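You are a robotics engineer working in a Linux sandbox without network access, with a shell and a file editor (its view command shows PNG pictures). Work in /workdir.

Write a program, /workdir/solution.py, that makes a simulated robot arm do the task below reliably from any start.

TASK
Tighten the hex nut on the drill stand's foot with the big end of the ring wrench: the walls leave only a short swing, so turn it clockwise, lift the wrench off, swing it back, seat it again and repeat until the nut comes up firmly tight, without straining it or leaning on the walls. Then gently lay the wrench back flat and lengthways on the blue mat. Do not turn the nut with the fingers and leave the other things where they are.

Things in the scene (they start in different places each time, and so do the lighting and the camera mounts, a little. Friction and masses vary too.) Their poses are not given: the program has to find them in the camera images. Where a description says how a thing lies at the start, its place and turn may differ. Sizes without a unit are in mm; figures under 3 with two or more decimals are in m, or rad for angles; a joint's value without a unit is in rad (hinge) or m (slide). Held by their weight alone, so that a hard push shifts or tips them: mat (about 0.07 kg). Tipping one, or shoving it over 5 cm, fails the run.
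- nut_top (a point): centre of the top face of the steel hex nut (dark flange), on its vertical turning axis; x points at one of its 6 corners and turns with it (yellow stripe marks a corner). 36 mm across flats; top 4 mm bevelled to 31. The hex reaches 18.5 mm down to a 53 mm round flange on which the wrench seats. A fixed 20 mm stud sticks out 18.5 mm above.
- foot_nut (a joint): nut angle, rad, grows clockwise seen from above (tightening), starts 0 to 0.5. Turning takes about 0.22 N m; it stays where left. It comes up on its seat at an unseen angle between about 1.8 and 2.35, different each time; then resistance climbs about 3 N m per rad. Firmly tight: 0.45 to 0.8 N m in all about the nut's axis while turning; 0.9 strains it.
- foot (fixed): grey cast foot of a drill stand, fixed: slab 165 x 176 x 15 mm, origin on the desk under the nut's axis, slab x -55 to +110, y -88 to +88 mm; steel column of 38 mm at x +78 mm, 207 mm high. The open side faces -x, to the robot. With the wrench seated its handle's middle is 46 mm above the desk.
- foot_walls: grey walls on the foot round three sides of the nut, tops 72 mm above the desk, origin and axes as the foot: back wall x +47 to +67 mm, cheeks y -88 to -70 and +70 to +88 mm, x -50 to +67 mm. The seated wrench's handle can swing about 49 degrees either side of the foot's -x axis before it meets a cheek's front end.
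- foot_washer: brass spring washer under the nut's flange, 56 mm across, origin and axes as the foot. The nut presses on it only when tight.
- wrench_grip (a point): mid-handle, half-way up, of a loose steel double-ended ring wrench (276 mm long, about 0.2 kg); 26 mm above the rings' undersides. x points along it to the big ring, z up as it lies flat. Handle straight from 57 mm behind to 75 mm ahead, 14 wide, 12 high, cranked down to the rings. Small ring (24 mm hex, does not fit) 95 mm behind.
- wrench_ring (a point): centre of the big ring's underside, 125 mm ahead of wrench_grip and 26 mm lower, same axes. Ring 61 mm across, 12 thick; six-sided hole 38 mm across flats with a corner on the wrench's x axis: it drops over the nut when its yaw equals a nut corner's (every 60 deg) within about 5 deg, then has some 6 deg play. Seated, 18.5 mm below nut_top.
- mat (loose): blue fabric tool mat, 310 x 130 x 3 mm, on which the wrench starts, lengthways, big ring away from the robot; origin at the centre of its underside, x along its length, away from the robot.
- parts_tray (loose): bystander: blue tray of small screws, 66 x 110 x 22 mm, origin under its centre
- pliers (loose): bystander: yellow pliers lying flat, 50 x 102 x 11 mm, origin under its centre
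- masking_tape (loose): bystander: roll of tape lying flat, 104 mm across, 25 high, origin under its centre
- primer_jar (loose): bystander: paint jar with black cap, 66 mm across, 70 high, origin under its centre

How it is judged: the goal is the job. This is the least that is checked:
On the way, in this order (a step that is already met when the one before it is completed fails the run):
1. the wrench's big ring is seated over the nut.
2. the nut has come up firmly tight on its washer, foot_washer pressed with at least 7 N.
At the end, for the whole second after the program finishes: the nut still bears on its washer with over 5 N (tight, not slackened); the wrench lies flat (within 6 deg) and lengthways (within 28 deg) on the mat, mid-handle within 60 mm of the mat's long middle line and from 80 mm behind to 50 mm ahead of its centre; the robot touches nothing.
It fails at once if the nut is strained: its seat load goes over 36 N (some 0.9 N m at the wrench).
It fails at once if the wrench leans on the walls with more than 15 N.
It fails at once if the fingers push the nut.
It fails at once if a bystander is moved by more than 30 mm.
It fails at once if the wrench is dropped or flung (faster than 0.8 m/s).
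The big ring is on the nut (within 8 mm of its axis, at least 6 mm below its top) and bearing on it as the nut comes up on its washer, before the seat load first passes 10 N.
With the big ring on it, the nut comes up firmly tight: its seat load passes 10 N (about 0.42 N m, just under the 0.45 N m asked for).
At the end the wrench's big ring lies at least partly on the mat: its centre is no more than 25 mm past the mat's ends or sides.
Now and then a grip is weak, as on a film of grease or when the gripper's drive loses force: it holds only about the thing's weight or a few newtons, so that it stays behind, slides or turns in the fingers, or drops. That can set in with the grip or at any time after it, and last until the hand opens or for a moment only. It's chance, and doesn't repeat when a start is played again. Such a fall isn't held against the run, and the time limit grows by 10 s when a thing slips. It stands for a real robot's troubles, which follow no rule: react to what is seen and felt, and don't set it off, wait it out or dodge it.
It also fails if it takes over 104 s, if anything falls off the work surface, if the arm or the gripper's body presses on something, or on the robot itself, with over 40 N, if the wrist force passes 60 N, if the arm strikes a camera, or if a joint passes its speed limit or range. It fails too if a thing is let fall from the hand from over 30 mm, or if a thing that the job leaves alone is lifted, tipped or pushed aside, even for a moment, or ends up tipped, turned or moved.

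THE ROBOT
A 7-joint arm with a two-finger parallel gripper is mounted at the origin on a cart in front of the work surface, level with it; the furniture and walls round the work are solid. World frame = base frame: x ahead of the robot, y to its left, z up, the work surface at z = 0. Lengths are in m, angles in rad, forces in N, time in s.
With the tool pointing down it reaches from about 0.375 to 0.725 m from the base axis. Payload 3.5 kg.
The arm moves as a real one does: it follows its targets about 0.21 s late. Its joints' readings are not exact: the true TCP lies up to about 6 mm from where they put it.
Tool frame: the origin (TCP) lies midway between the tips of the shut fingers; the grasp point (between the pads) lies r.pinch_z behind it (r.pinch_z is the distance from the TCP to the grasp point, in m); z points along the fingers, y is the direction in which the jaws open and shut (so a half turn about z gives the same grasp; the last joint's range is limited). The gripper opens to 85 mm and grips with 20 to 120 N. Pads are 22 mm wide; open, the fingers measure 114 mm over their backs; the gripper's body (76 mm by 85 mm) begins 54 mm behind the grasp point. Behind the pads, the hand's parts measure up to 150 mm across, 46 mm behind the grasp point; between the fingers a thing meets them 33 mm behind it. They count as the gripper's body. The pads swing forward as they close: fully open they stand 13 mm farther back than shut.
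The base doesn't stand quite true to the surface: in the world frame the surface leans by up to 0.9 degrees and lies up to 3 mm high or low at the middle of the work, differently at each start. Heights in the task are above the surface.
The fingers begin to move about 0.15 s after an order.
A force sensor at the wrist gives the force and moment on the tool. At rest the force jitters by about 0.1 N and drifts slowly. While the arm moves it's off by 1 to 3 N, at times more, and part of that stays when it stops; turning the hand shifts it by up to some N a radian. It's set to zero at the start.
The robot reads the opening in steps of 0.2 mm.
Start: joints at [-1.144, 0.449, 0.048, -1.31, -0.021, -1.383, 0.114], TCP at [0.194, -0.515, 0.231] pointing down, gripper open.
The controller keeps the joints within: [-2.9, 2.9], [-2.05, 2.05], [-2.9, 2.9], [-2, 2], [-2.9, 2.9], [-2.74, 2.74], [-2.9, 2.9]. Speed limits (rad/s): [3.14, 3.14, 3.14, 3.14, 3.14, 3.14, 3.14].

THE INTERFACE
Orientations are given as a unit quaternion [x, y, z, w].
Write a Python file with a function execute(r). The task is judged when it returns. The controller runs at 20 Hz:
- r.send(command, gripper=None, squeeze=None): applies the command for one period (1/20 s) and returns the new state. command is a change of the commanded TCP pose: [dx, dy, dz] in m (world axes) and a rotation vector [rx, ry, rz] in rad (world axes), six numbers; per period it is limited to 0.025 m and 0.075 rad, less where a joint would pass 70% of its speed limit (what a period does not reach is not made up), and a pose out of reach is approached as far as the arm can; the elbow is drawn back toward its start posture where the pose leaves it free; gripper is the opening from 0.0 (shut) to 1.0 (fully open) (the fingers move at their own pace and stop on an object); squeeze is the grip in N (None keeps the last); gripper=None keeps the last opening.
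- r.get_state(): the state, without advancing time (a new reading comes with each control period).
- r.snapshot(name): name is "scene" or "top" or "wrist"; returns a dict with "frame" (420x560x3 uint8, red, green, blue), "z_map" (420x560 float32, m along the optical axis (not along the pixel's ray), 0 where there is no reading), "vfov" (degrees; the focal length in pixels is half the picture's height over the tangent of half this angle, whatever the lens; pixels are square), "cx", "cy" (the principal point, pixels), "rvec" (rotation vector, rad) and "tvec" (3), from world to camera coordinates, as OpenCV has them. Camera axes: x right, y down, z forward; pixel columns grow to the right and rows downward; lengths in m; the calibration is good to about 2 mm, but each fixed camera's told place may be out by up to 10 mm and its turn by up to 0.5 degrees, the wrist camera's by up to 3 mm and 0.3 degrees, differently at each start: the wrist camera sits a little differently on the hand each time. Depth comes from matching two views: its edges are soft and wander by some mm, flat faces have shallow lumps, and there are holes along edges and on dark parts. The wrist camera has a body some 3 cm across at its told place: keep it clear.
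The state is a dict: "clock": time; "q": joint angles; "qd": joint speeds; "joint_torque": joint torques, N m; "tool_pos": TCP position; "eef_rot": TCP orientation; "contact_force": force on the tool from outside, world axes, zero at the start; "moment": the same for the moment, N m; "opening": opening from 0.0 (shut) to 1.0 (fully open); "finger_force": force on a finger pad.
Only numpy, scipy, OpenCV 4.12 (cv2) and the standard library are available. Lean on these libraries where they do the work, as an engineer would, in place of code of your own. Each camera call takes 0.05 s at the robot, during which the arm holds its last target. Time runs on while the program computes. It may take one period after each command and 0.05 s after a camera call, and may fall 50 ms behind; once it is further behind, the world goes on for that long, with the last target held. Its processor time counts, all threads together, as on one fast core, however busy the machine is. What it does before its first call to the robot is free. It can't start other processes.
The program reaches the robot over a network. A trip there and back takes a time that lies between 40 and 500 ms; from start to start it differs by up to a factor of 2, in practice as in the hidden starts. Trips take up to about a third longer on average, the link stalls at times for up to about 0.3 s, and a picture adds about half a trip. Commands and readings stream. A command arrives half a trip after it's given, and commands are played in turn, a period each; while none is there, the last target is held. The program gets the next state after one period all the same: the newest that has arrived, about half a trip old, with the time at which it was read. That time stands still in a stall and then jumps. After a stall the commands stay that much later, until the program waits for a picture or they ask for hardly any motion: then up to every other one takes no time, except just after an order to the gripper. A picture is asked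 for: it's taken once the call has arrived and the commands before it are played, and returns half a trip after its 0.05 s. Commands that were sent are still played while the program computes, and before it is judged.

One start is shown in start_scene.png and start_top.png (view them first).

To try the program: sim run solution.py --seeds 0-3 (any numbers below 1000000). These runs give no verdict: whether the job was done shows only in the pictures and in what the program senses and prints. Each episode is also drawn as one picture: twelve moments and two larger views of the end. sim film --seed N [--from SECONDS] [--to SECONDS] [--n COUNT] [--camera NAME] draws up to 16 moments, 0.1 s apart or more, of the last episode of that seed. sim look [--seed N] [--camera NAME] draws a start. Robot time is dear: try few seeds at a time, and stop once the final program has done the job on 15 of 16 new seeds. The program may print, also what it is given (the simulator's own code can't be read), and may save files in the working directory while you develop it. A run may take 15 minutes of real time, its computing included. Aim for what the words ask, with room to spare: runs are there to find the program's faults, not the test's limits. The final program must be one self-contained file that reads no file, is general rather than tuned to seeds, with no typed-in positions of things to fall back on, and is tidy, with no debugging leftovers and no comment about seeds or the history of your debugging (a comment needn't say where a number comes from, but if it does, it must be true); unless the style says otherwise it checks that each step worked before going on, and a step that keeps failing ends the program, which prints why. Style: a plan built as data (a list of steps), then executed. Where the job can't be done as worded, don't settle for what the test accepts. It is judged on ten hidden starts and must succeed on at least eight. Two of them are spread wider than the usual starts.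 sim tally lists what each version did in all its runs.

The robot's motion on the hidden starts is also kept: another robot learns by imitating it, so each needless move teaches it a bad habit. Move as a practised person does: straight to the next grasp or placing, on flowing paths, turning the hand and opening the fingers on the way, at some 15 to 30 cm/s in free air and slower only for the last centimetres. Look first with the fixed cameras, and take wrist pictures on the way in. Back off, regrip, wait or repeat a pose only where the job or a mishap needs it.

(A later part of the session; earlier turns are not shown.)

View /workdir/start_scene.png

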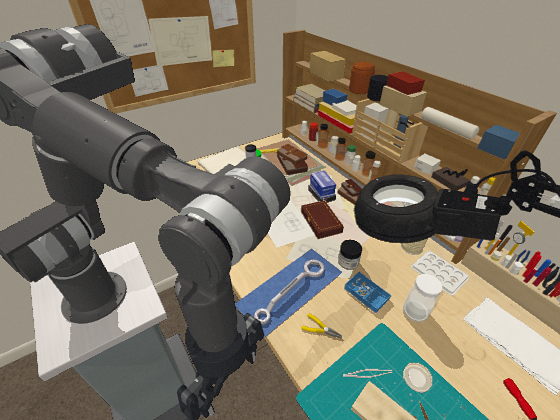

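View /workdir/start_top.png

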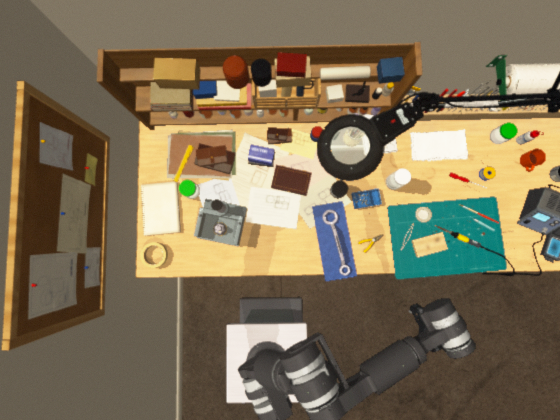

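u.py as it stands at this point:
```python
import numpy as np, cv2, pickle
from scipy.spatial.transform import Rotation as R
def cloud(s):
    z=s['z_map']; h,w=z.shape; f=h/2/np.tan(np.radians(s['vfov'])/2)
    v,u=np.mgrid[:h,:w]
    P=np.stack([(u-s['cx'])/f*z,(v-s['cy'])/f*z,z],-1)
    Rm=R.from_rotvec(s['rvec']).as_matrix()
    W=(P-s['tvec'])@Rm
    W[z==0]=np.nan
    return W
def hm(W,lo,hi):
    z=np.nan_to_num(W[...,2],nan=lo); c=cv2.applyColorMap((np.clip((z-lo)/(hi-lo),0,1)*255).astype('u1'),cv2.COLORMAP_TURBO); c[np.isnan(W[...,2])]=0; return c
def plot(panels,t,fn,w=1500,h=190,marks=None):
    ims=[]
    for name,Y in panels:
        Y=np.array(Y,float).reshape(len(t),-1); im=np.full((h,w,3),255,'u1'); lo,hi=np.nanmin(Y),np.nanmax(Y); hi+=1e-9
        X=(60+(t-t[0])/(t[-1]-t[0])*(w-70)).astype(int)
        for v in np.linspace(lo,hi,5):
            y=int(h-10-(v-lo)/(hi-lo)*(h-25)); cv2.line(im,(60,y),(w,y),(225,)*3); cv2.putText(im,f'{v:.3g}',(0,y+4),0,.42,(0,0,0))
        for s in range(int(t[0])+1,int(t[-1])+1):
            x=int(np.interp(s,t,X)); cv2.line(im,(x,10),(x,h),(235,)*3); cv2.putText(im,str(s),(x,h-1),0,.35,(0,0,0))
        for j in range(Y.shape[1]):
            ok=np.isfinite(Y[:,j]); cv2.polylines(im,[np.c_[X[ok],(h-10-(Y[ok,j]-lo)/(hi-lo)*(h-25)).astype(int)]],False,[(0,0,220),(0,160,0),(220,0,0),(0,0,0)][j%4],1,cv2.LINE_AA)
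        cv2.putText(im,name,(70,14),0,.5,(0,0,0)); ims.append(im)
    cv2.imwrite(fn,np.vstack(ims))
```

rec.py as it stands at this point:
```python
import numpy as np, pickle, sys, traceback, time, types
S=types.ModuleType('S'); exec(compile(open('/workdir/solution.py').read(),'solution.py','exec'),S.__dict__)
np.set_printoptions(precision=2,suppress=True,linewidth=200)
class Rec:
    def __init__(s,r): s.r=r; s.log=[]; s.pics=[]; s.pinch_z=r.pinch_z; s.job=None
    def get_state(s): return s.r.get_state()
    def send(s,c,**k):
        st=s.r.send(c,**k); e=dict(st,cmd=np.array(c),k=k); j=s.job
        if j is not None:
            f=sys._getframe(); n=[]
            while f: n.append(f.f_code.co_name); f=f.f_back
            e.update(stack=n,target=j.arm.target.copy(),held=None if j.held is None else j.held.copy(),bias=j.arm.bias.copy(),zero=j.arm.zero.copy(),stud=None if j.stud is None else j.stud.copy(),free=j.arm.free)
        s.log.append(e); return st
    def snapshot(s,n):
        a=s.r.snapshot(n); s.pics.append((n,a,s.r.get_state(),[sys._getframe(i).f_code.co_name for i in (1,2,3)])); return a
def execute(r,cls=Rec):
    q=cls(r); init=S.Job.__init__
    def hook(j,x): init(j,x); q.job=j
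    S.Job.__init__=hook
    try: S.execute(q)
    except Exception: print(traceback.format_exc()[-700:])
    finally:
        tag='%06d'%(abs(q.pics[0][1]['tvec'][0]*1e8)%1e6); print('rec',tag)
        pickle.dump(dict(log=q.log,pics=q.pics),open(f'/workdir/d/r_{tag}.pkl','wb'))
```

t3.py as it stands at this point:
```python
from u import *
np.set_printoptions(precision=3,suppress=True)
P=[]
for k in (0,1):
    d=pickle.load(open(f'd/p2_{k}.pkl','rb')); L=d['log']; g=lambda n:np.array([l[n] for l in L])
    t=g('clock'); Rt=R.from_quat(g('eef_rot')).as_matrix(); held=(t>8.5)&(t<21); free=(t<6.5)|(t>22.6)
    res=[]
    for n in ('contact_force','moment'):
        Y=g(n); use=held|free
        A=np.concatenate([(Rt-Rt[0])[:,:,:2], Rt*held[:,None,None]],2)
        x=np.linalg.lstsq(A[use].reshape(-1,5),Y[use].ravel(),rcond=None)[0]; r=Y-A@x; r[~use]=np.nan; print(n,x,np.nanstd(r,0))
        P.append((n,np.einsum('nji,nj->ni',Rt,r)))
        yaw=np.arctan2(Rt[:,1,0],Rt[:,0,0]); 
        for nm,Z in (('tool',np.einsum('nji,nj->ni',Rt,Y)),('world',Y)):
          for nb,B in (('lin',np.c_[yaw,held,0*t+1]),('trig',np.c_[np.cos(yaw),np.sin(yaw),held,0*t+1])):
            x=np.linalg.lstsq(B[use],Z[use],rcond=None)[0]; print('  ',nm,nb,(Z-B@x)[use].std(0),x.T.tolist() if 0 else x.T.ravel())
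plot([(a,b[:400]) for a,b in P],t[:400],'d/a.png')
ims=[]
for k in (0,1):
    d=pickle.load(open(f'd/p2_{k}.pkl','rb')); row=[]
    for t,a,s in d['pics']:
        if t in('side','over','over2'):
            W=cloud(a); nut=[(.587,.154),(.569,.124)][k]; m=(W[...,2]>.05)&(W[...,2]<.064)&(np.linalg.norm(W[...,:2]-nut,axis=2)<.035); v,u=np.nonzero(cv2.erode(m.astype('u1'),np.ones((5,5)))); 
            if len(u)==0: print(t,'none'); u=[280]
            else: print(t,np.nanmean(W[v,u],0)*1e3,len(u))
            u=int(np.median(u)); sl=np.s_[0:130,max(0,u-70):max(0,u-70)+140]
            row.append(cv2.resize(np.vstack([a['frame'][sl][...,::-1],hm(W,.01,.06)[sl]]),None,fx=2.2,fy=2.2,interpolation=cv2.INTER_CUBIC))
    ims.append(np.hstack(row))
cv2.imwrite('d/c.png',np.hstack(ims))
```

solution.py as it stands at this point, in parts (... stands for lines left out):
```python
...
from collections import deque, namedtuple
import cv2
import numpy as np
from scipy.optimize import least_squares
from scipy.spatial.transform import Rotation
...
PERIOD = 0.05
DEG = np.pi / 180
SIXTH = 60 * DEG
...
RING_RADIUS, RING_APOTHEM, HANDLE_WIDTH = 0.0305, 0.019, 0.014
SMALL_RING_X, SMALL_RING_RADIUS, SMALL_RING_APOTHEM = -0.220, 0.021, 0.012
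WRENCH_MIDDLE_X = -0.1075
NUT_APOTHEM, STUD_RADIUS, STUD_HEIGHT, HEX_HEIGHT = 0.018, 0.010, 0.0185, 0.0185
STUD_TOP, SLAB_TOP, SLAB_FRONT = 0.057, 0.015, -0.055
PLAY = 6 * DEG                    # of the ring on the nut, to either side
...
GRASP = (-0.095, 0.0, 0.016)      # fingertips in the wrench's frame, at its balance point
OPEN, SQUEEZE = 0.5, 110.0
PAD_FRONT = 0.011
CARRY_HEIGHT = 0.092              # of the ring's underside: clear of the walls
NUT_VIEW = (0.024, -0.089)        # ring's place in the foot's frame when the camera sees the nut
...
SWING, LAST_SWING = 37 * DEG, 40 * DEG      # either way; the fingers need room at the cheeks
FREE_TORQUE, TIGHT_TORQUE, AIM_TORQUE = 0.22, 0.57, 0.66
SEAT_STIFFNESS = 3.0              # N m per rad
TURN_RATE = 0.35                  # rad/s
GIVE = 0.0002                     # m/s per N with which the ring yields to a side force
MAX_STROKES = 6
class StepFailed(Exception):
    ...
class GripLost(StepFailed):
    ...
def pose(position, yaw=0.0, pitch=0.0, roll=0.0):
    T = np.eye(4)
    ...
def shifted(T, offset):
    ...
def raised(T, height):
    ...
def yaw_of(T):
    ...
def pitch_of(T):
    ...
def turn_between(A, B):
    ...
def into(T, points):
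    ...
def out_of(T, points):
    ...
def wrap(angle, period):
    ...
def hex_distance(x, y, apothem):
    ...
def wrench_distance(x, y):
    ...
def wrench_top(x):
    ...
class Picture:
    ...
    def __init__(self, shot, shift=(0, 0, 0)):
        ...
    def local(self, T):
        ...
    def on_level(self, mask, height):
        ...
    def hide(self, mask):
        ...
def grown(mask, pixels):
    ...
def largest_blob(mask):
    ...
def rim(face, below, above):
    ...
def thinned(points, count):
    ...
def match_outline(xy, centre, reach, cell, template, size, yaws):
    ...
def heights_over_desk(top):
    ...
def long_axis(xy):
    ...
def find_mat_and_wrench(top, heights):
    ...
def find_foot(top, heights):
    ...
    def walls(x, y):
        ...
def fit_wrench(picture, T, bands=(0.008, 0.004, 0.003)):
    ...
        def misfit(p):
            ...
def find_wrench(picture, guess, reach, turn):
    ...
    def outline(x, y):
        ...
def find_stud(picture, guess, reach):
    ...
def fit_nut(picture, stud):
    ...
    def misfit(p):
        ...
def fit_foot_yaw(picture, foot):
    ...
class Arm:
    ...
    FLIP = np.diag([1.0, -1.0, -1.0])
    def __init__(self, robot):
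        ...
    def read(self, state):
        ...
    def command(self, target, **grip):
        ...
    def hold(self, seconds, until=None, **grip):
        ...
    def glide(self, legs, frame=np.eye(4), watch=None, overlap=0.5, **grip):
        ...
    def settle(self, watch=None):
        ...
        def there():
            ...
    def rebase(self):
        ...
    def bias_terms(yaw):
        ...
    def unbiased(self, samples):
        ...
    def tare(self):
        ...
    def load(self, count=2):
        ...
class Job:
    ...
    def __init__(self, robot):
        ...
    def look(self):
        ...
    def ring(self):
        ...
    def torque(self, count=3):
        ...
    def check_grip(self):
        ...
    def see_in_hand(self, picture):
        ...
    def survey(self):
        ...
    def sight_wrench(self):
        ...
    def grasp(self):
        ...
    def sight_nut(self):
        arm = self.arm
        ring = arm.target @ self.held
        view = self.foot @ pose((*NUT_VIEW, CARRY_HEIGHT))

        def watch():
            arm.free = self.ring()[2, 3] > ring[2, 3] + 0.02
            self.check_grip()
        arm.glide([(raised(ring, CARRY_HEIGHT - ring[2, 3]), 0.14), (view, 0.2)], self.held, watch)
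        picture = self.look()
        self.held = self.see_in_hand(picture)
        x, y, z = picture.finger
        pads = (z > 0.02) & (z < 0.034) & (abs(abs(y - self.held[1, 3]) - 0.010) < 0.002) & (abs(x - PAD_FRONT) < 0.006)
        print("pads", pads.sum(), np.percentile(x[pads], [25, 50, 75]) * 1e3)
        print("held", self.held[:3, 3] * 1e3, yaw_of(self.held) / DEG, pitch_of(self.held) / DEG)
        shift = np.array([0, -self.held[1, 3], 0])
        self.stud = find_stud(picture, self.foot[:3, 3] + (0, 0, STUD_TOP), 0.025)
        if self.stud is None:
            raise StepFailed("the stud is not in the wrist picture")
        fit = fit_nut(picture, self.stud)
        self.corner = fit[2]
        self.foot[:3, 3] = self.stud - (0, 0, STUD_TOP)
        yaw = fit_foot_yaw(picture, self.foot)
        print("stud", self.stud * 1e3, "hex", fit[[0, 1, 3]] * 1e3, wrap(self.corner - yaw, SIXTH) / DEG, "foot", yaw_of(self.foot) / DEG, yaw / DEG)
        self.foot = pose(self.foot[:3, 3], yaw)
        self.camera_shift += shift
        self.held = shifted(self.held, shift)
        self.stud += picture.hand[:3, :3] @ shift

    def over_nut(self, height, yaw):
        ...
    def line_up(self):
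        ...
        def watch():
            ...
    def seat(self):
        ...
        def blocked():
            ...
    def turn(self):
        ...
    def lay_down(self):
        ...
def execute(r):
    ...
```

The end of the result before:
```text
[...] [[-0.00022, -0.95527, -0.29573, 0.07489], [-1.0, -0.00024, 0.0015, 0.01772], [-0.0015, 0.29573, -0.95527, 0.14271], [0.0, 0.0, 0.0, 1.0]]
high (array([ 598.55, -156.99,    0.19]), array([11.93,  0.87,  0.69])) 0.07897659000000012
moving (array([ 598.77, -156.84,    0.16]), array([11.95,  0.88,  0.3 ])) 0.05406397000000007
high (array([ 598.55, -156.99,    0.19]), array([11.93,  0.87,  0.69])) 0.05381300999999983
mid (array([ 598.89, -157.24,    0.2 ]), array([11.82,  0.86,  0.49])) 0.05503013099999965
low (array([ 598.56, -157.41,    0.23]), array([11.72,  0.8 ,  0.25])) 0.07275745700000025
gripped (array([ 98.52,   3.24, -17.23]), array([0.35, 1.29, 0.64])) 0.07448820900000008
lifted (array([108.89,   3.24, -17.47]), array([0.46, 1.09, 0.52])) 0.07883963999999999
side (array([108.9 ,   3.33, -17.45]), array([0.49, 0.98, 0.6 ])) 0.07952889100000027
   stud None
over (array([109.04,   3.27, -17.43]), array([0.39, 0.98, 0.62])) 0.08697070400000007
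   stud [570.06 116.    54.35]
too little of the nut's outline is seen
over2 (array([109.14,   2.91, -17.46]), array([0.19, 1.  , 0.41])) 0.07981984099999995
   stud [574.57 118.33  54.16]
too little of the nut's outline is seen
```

```bash
cd /workdir; python3 - <<'E'
s=open('solution.py').read()
s=s.replace("        self.corner = fit[2]\n","        self.corner = fit[2]\n        self.stud[:2] += fit[:2]\n")
open('solution.py','w').write(s)
E
cat > pl.py <<'E'
from u import *
import sys
from solution import Arm
d=pickle.load(open(f'd/r_{sys.argv[1]}.pkl','rb')); L=[l for l in d['log'] if l.get('held') is not None]
if len(sys.argv)>2: L=[l for l in L if float(sys.argv[2])<l['clock']<float(sys.argv[3])]
g=lambda n:np.array([l[n] for l in L]); t=g('clock')
H=np.tile(np.eye(4),(len(L),1,1)); H[:,:3,:3]=R.from_quat(g('eef_rot')).as_matrix()@Arm.FLIP; H[:,:3,3]=g('tool_pos')
ring=H@g('held'); cr=g('target')@g('held'); yaw=np.arctan2(H[:,1,0],H[:,0,0])
ld=np.c_[g('contact_force'),g('moment')[:,2]]; ld[:,[0,1,3]]-=np.einsum('nij,nj->ni',Arm.bias_terms(yaw),g('bias')); ld-=g('zero')
lv=H[:,:3,3]-ring[:,:3,3]; tq=ld[:,3]+lv[:,0]*ld[:,1]-lv[:,1]*ld[:,0]
Fh=np.einsum('nji,nj->ni',H[:,:3,:3],ld[:,:3]); st=[l['stud'] for l in L if l['stud'] is not None]; s0=st[0] if st else np.zeros(3)
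plot([('yaw',np.degrees(np.c_[np.arctan2(ring[:,1,0],ring[:,0,0]),np.arctan2(cr[:,1,0],cr[:,0,0])])),('ring z',1e3*np.c_[ring[:,2,3],cr[:,2,3]]),('ring xy - stud (meas r,g; cmd b,k)',np.clip(1e3*np.c_[ring[:,:2,3]-s0[:2],cr[:,:2,3]-s0[:2]],-5,5)),('F hand',Fh),('torque, Mz',np.c_[tq,ld[:,3]]),('opening',g('opening').clip(0,.2)),('finger',g('finger_force'))],t,'d/a.png',h=180)
E
sim run rec.py --seeds 0-1
```

```text
seed 0: ran (39.14 s, 0.29 s of it while the program computed)
  peaks (forces smoothed over 0.04 s; joint_speed as a share of its limit): {'wrist_N': 6.8, 'joint_speed': 0.41}
  printed:
    pads 542 [9.13 9.37 9.55]
    held [ 96.03  -0.32 -16.01] -0.3157087556836541 -0.6122229460156436
    stud [576.6  161.41  60.23] hex [ 0.38  2.44 -0.86] 13.849296764926128 foot -15.000000000000002 -11.57117246589367
    held [ 96.06   0.36 -16.02] -0.0649623013768547 -0.7973657860369102
    stud [-0.9  -0.42 -0.69]
    seat True [-0.65 -0.38 -0.3 ] (array([ 0.14, -0.75,  0.01]), np.float64(-0.05634698123423017))
    turn 14.1167 False 0.3065895952809178 0.2348967870517037 -36.998415438877146 [ 0.   -1.17  0.  ]
    held [ 96.07   0.35 -16.02] -0.2006435685266678 -0.714783296519026
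    stud [-0.62  0.3  -0.71]
    seat True [ 0.15 -1.6  -0.55] (array([-0.75,  1.07,  0.13]), np.float64(0.1454194530576093))
    turn 23.9167 False 0.3020770699574139 0.22921795158244007 -36.99964147952719 [-1.03  2.19  0.  ]
    held [ 96.08   0.4  -16.01] -0.19183249180659498 -0.7693517950813844
    stud [-0.05 -2.18 -0.72]
    seat True [ 0.1  -1.24 -0.22] (array([ 2.99, -3.36,  0.68]), np.float64(-0.33913346554453744))
    turn 32.2417 True 0.5746536839512856 0.5635514277144605 5.413177541301541 [ 1.25 -2.71  0.  ]
    rec 711340
seed 1: ran (30.17 s, 0.24 s of it while the program computed)
  peaks (forces smoothed over 0.04 s; joint_speed as a share of its limit): {'wrist_N': 7.17, 'joint_speed': 0.47}
  printed:
    pads 538 [9.16 9.37 9.56]
    held [ 94.59   2.95 -16.43] 0.33182112732798913 -0.3818838300910082
    stud [572.35 118.32  54.72] hex [-0.52  2.2  -0.56] 16.1087885526102 foot -3.0 -5.288493514670265
    held [ 94.47   0.06 -16.45] 0.13973548441078085 -0.3283756117168845
    stud [-0.14 -0.29 -0.37]
    seat True [-0.17 -0.16 -0.11] (array([ 0.01,  0.03, -0.08]), np.float64(-0.0032158948067422624))
    turn 14.325 False 0.2860952827843136 0.22 -36.997356809629736 [-0.12 -0.45  0.  ]
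    held [ 94.58   0.01 -16.44] 0.29942740811857593 -0.2539676564475733
    stud [-0.27 -0.12 -0.24]
    seat True [ 0.1  -0.11 -0.17] (array([ 0.02, -0.13,  0.21]), np.float64(-0.0031836580084697802))
    turn 24.125 True 0.5799507581883018 0.5644489653920371 -35.384805529446226 [ 0.26 -0.65  0.  ]
    rec 737936
seed 0 drawn, picture: /workdir/pics/film_6_0.png
seed 1 drawn, picture: /workdir/pics/film_6_1.png
2 run
```

```bash
cd /workdir; python3 pl.py 711340; cp d/a.png d/b.png; python3 pl.py 737936
```

View /workdir/d/b.png

View /workdir/d/a.png

View /workdir/pics/film_6_0.png

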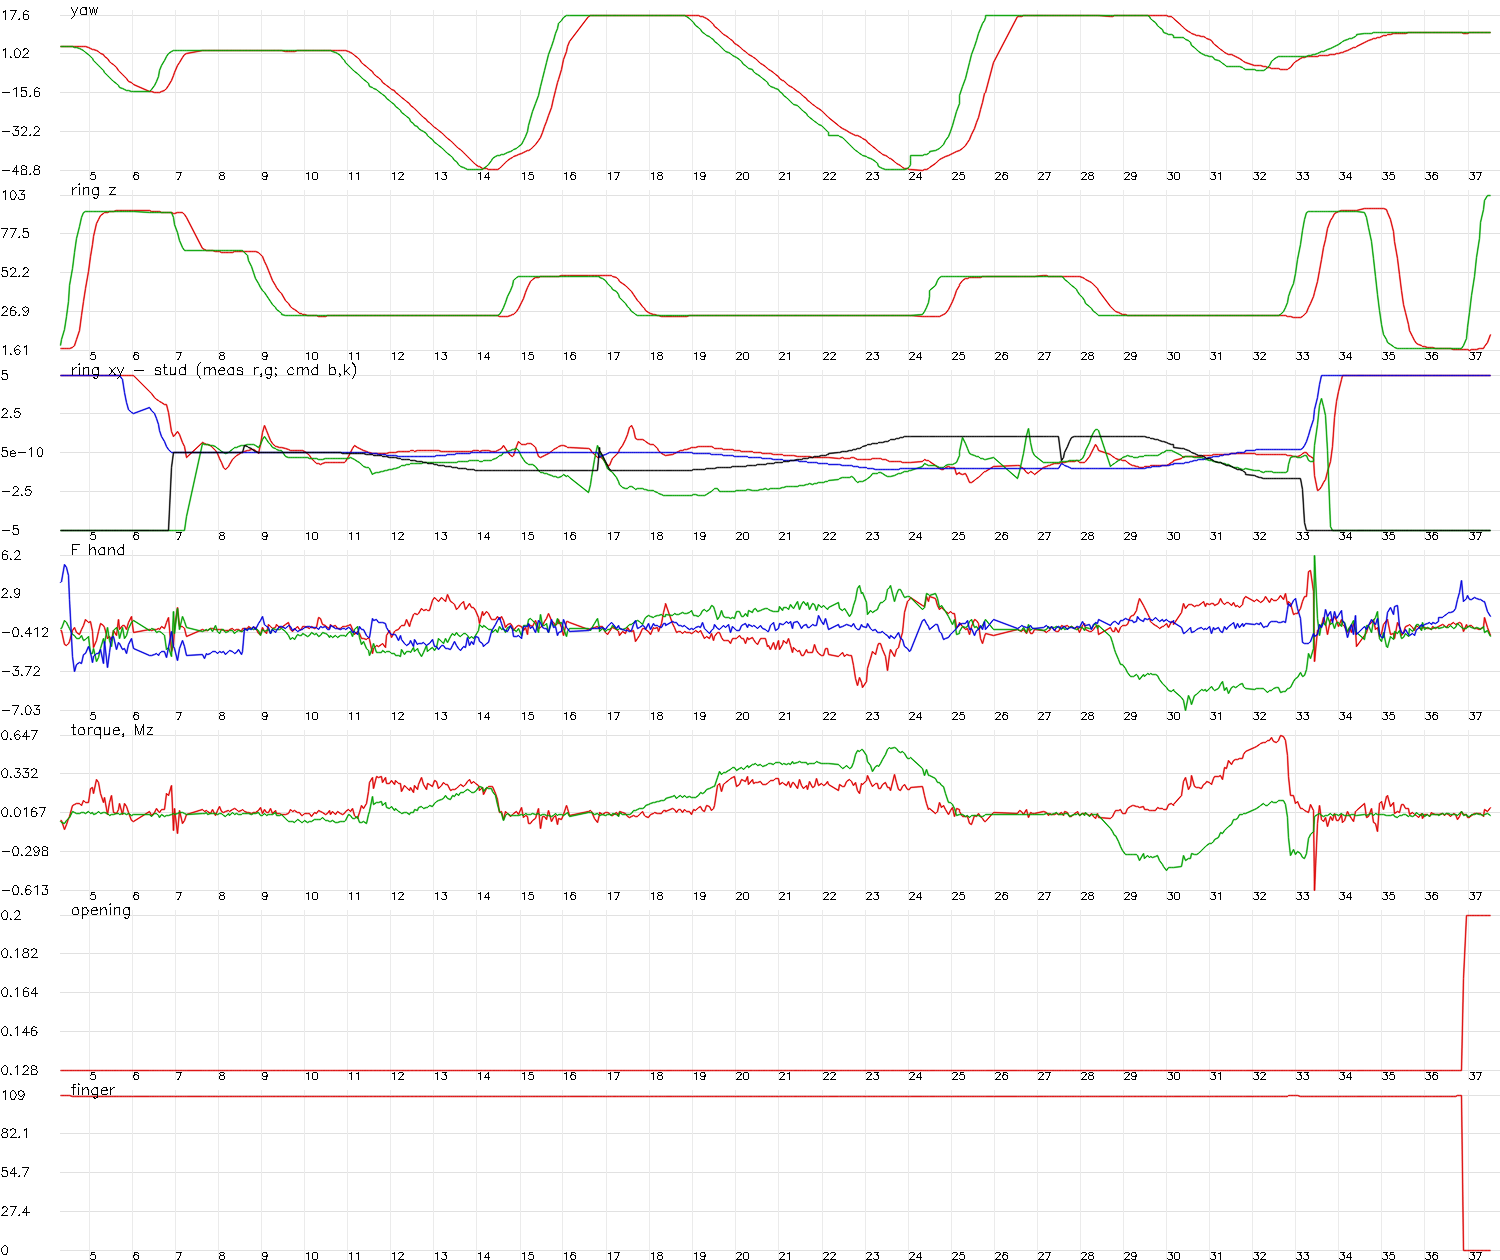

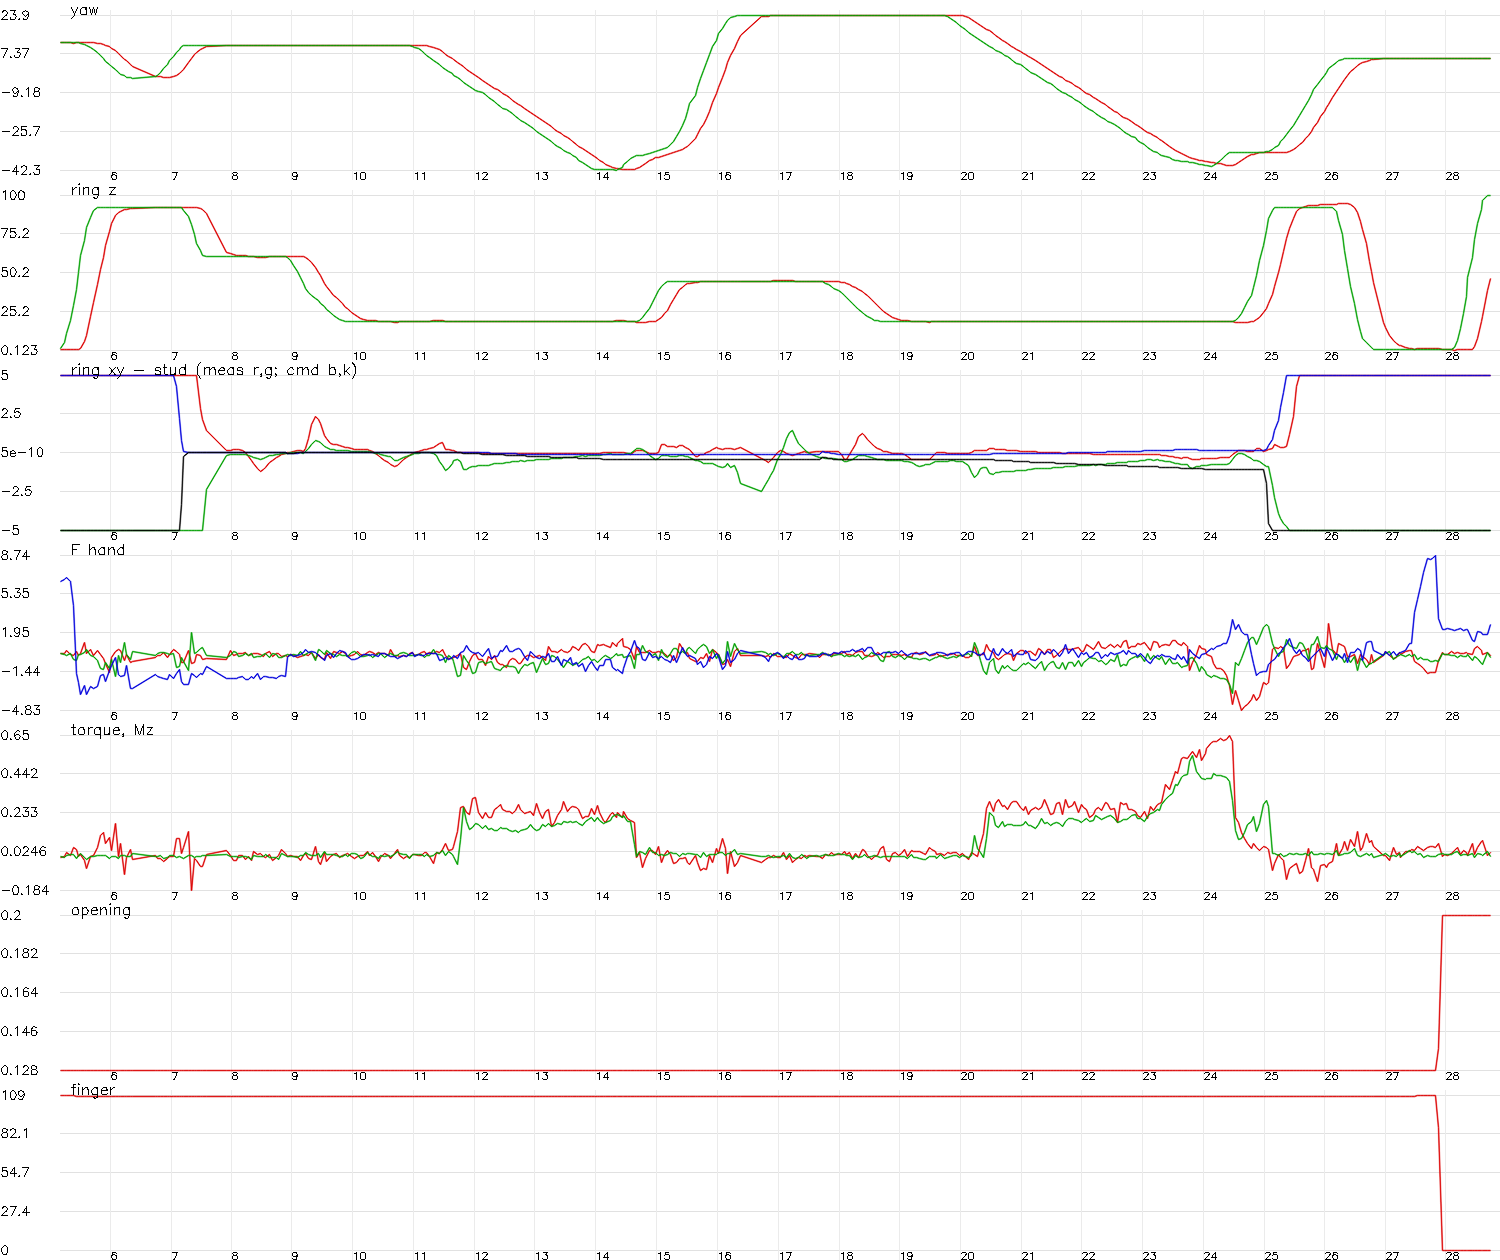

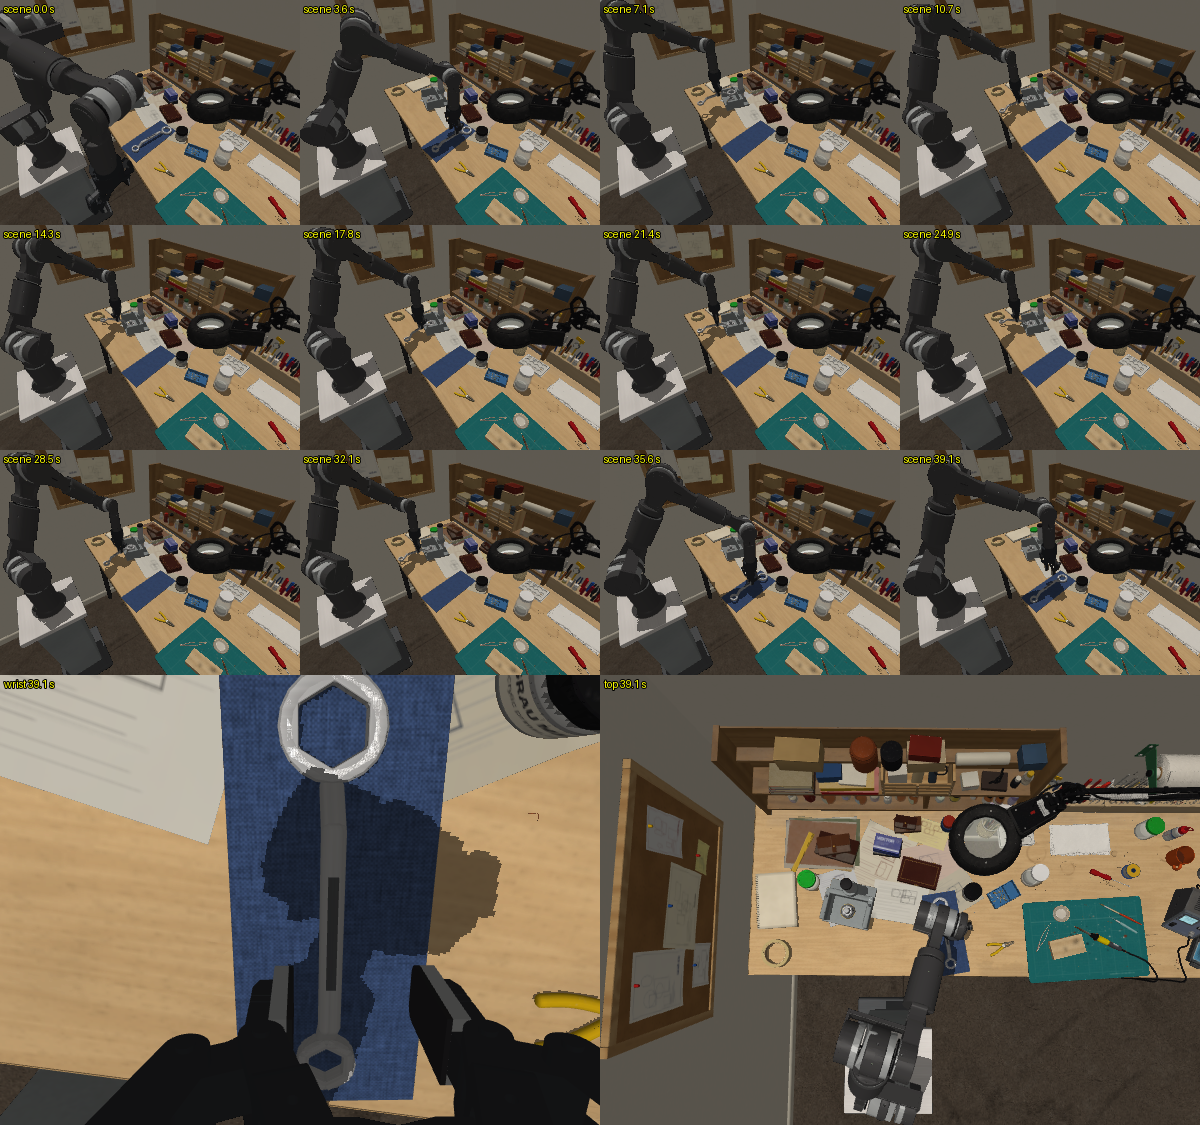

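```bash
cd /workdir; cat > t6.py <<'E'
from u import *
import glob
np.set_printoptions(precision=2,suppress=True,linewidth=200)
for f in glob.glob('d/r_*.pkl'):
    d=pickle.load(open(f,'rb')); L=d['log']; g=lambda n:np.array([l[n] for l in L]); c=g('cmd'); P=np.cumsum(c[:,:3],0)
    Q=[R.identity()]
    for v in c[:,3:]: Q.append(R.from_rotvec(v)*Q[-1])
    Q=R.concatenate(Q[1:]); still=np.array([i>12 and np.abs(c[i-12:i+1]).max()<1e-6 for i in range(len(c))])&g('free')
    X=(g('tool_pos')-P)[still]; print(still.sum(),np.median(X,0)*1e3,X.std(0)*1e3, d['pics'][0][2]['tool_pos']*1e3,np.median((Q.inv()*R.from_quat(g('eef_rot')))[still].as_euler('ZYX',degrees=True),0), R.from_quat(d['pics'][0][2]['eef_rot']).as_euler('ZYX',degrees=True))
for k in (0,1):
    d=pickle.load(open(f'd/p2_{k}.pkl','rb')); L=d['log']; g=lambda n:np.array([l[n] for l in L]); cp=g('cp')
    still=np.array([i>8 and np.ptp(cp[i-8:i+1],axis=0).max()<1e-6 for i in range(len(cp))]); X=(g('tool_pos')-cp+cp[0])[still]; print(still.sum(),np.median(X,0)*1e3,X.std(0)*1e3,cp[0]*1e3)
E
python3 t6.py
```

```text
16 [ 193.92 -514.69  231.26] [0.27 0.12 0.36] [ 196.06 -513.28  229.87] [-69.32   0.   179.99] [ -69.14    0.26 -179.96]
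24 [ 193.97 -514.67  231.29] [0.32 0.35 0.2 ] [ 194.87 -513.13  230.07] [-69.32   0.03 179.99] [ -69.4     0.2  -179.76]
51 [ 194.13 -514.61  231.33] [0.33 0.21 0.35] [ 196.13 -513.2   229.83]
51 [ 194.05 -514.57  231.3 ] [0.46 0.65 0.36] [ 194.91 -513.09  230.05]
```

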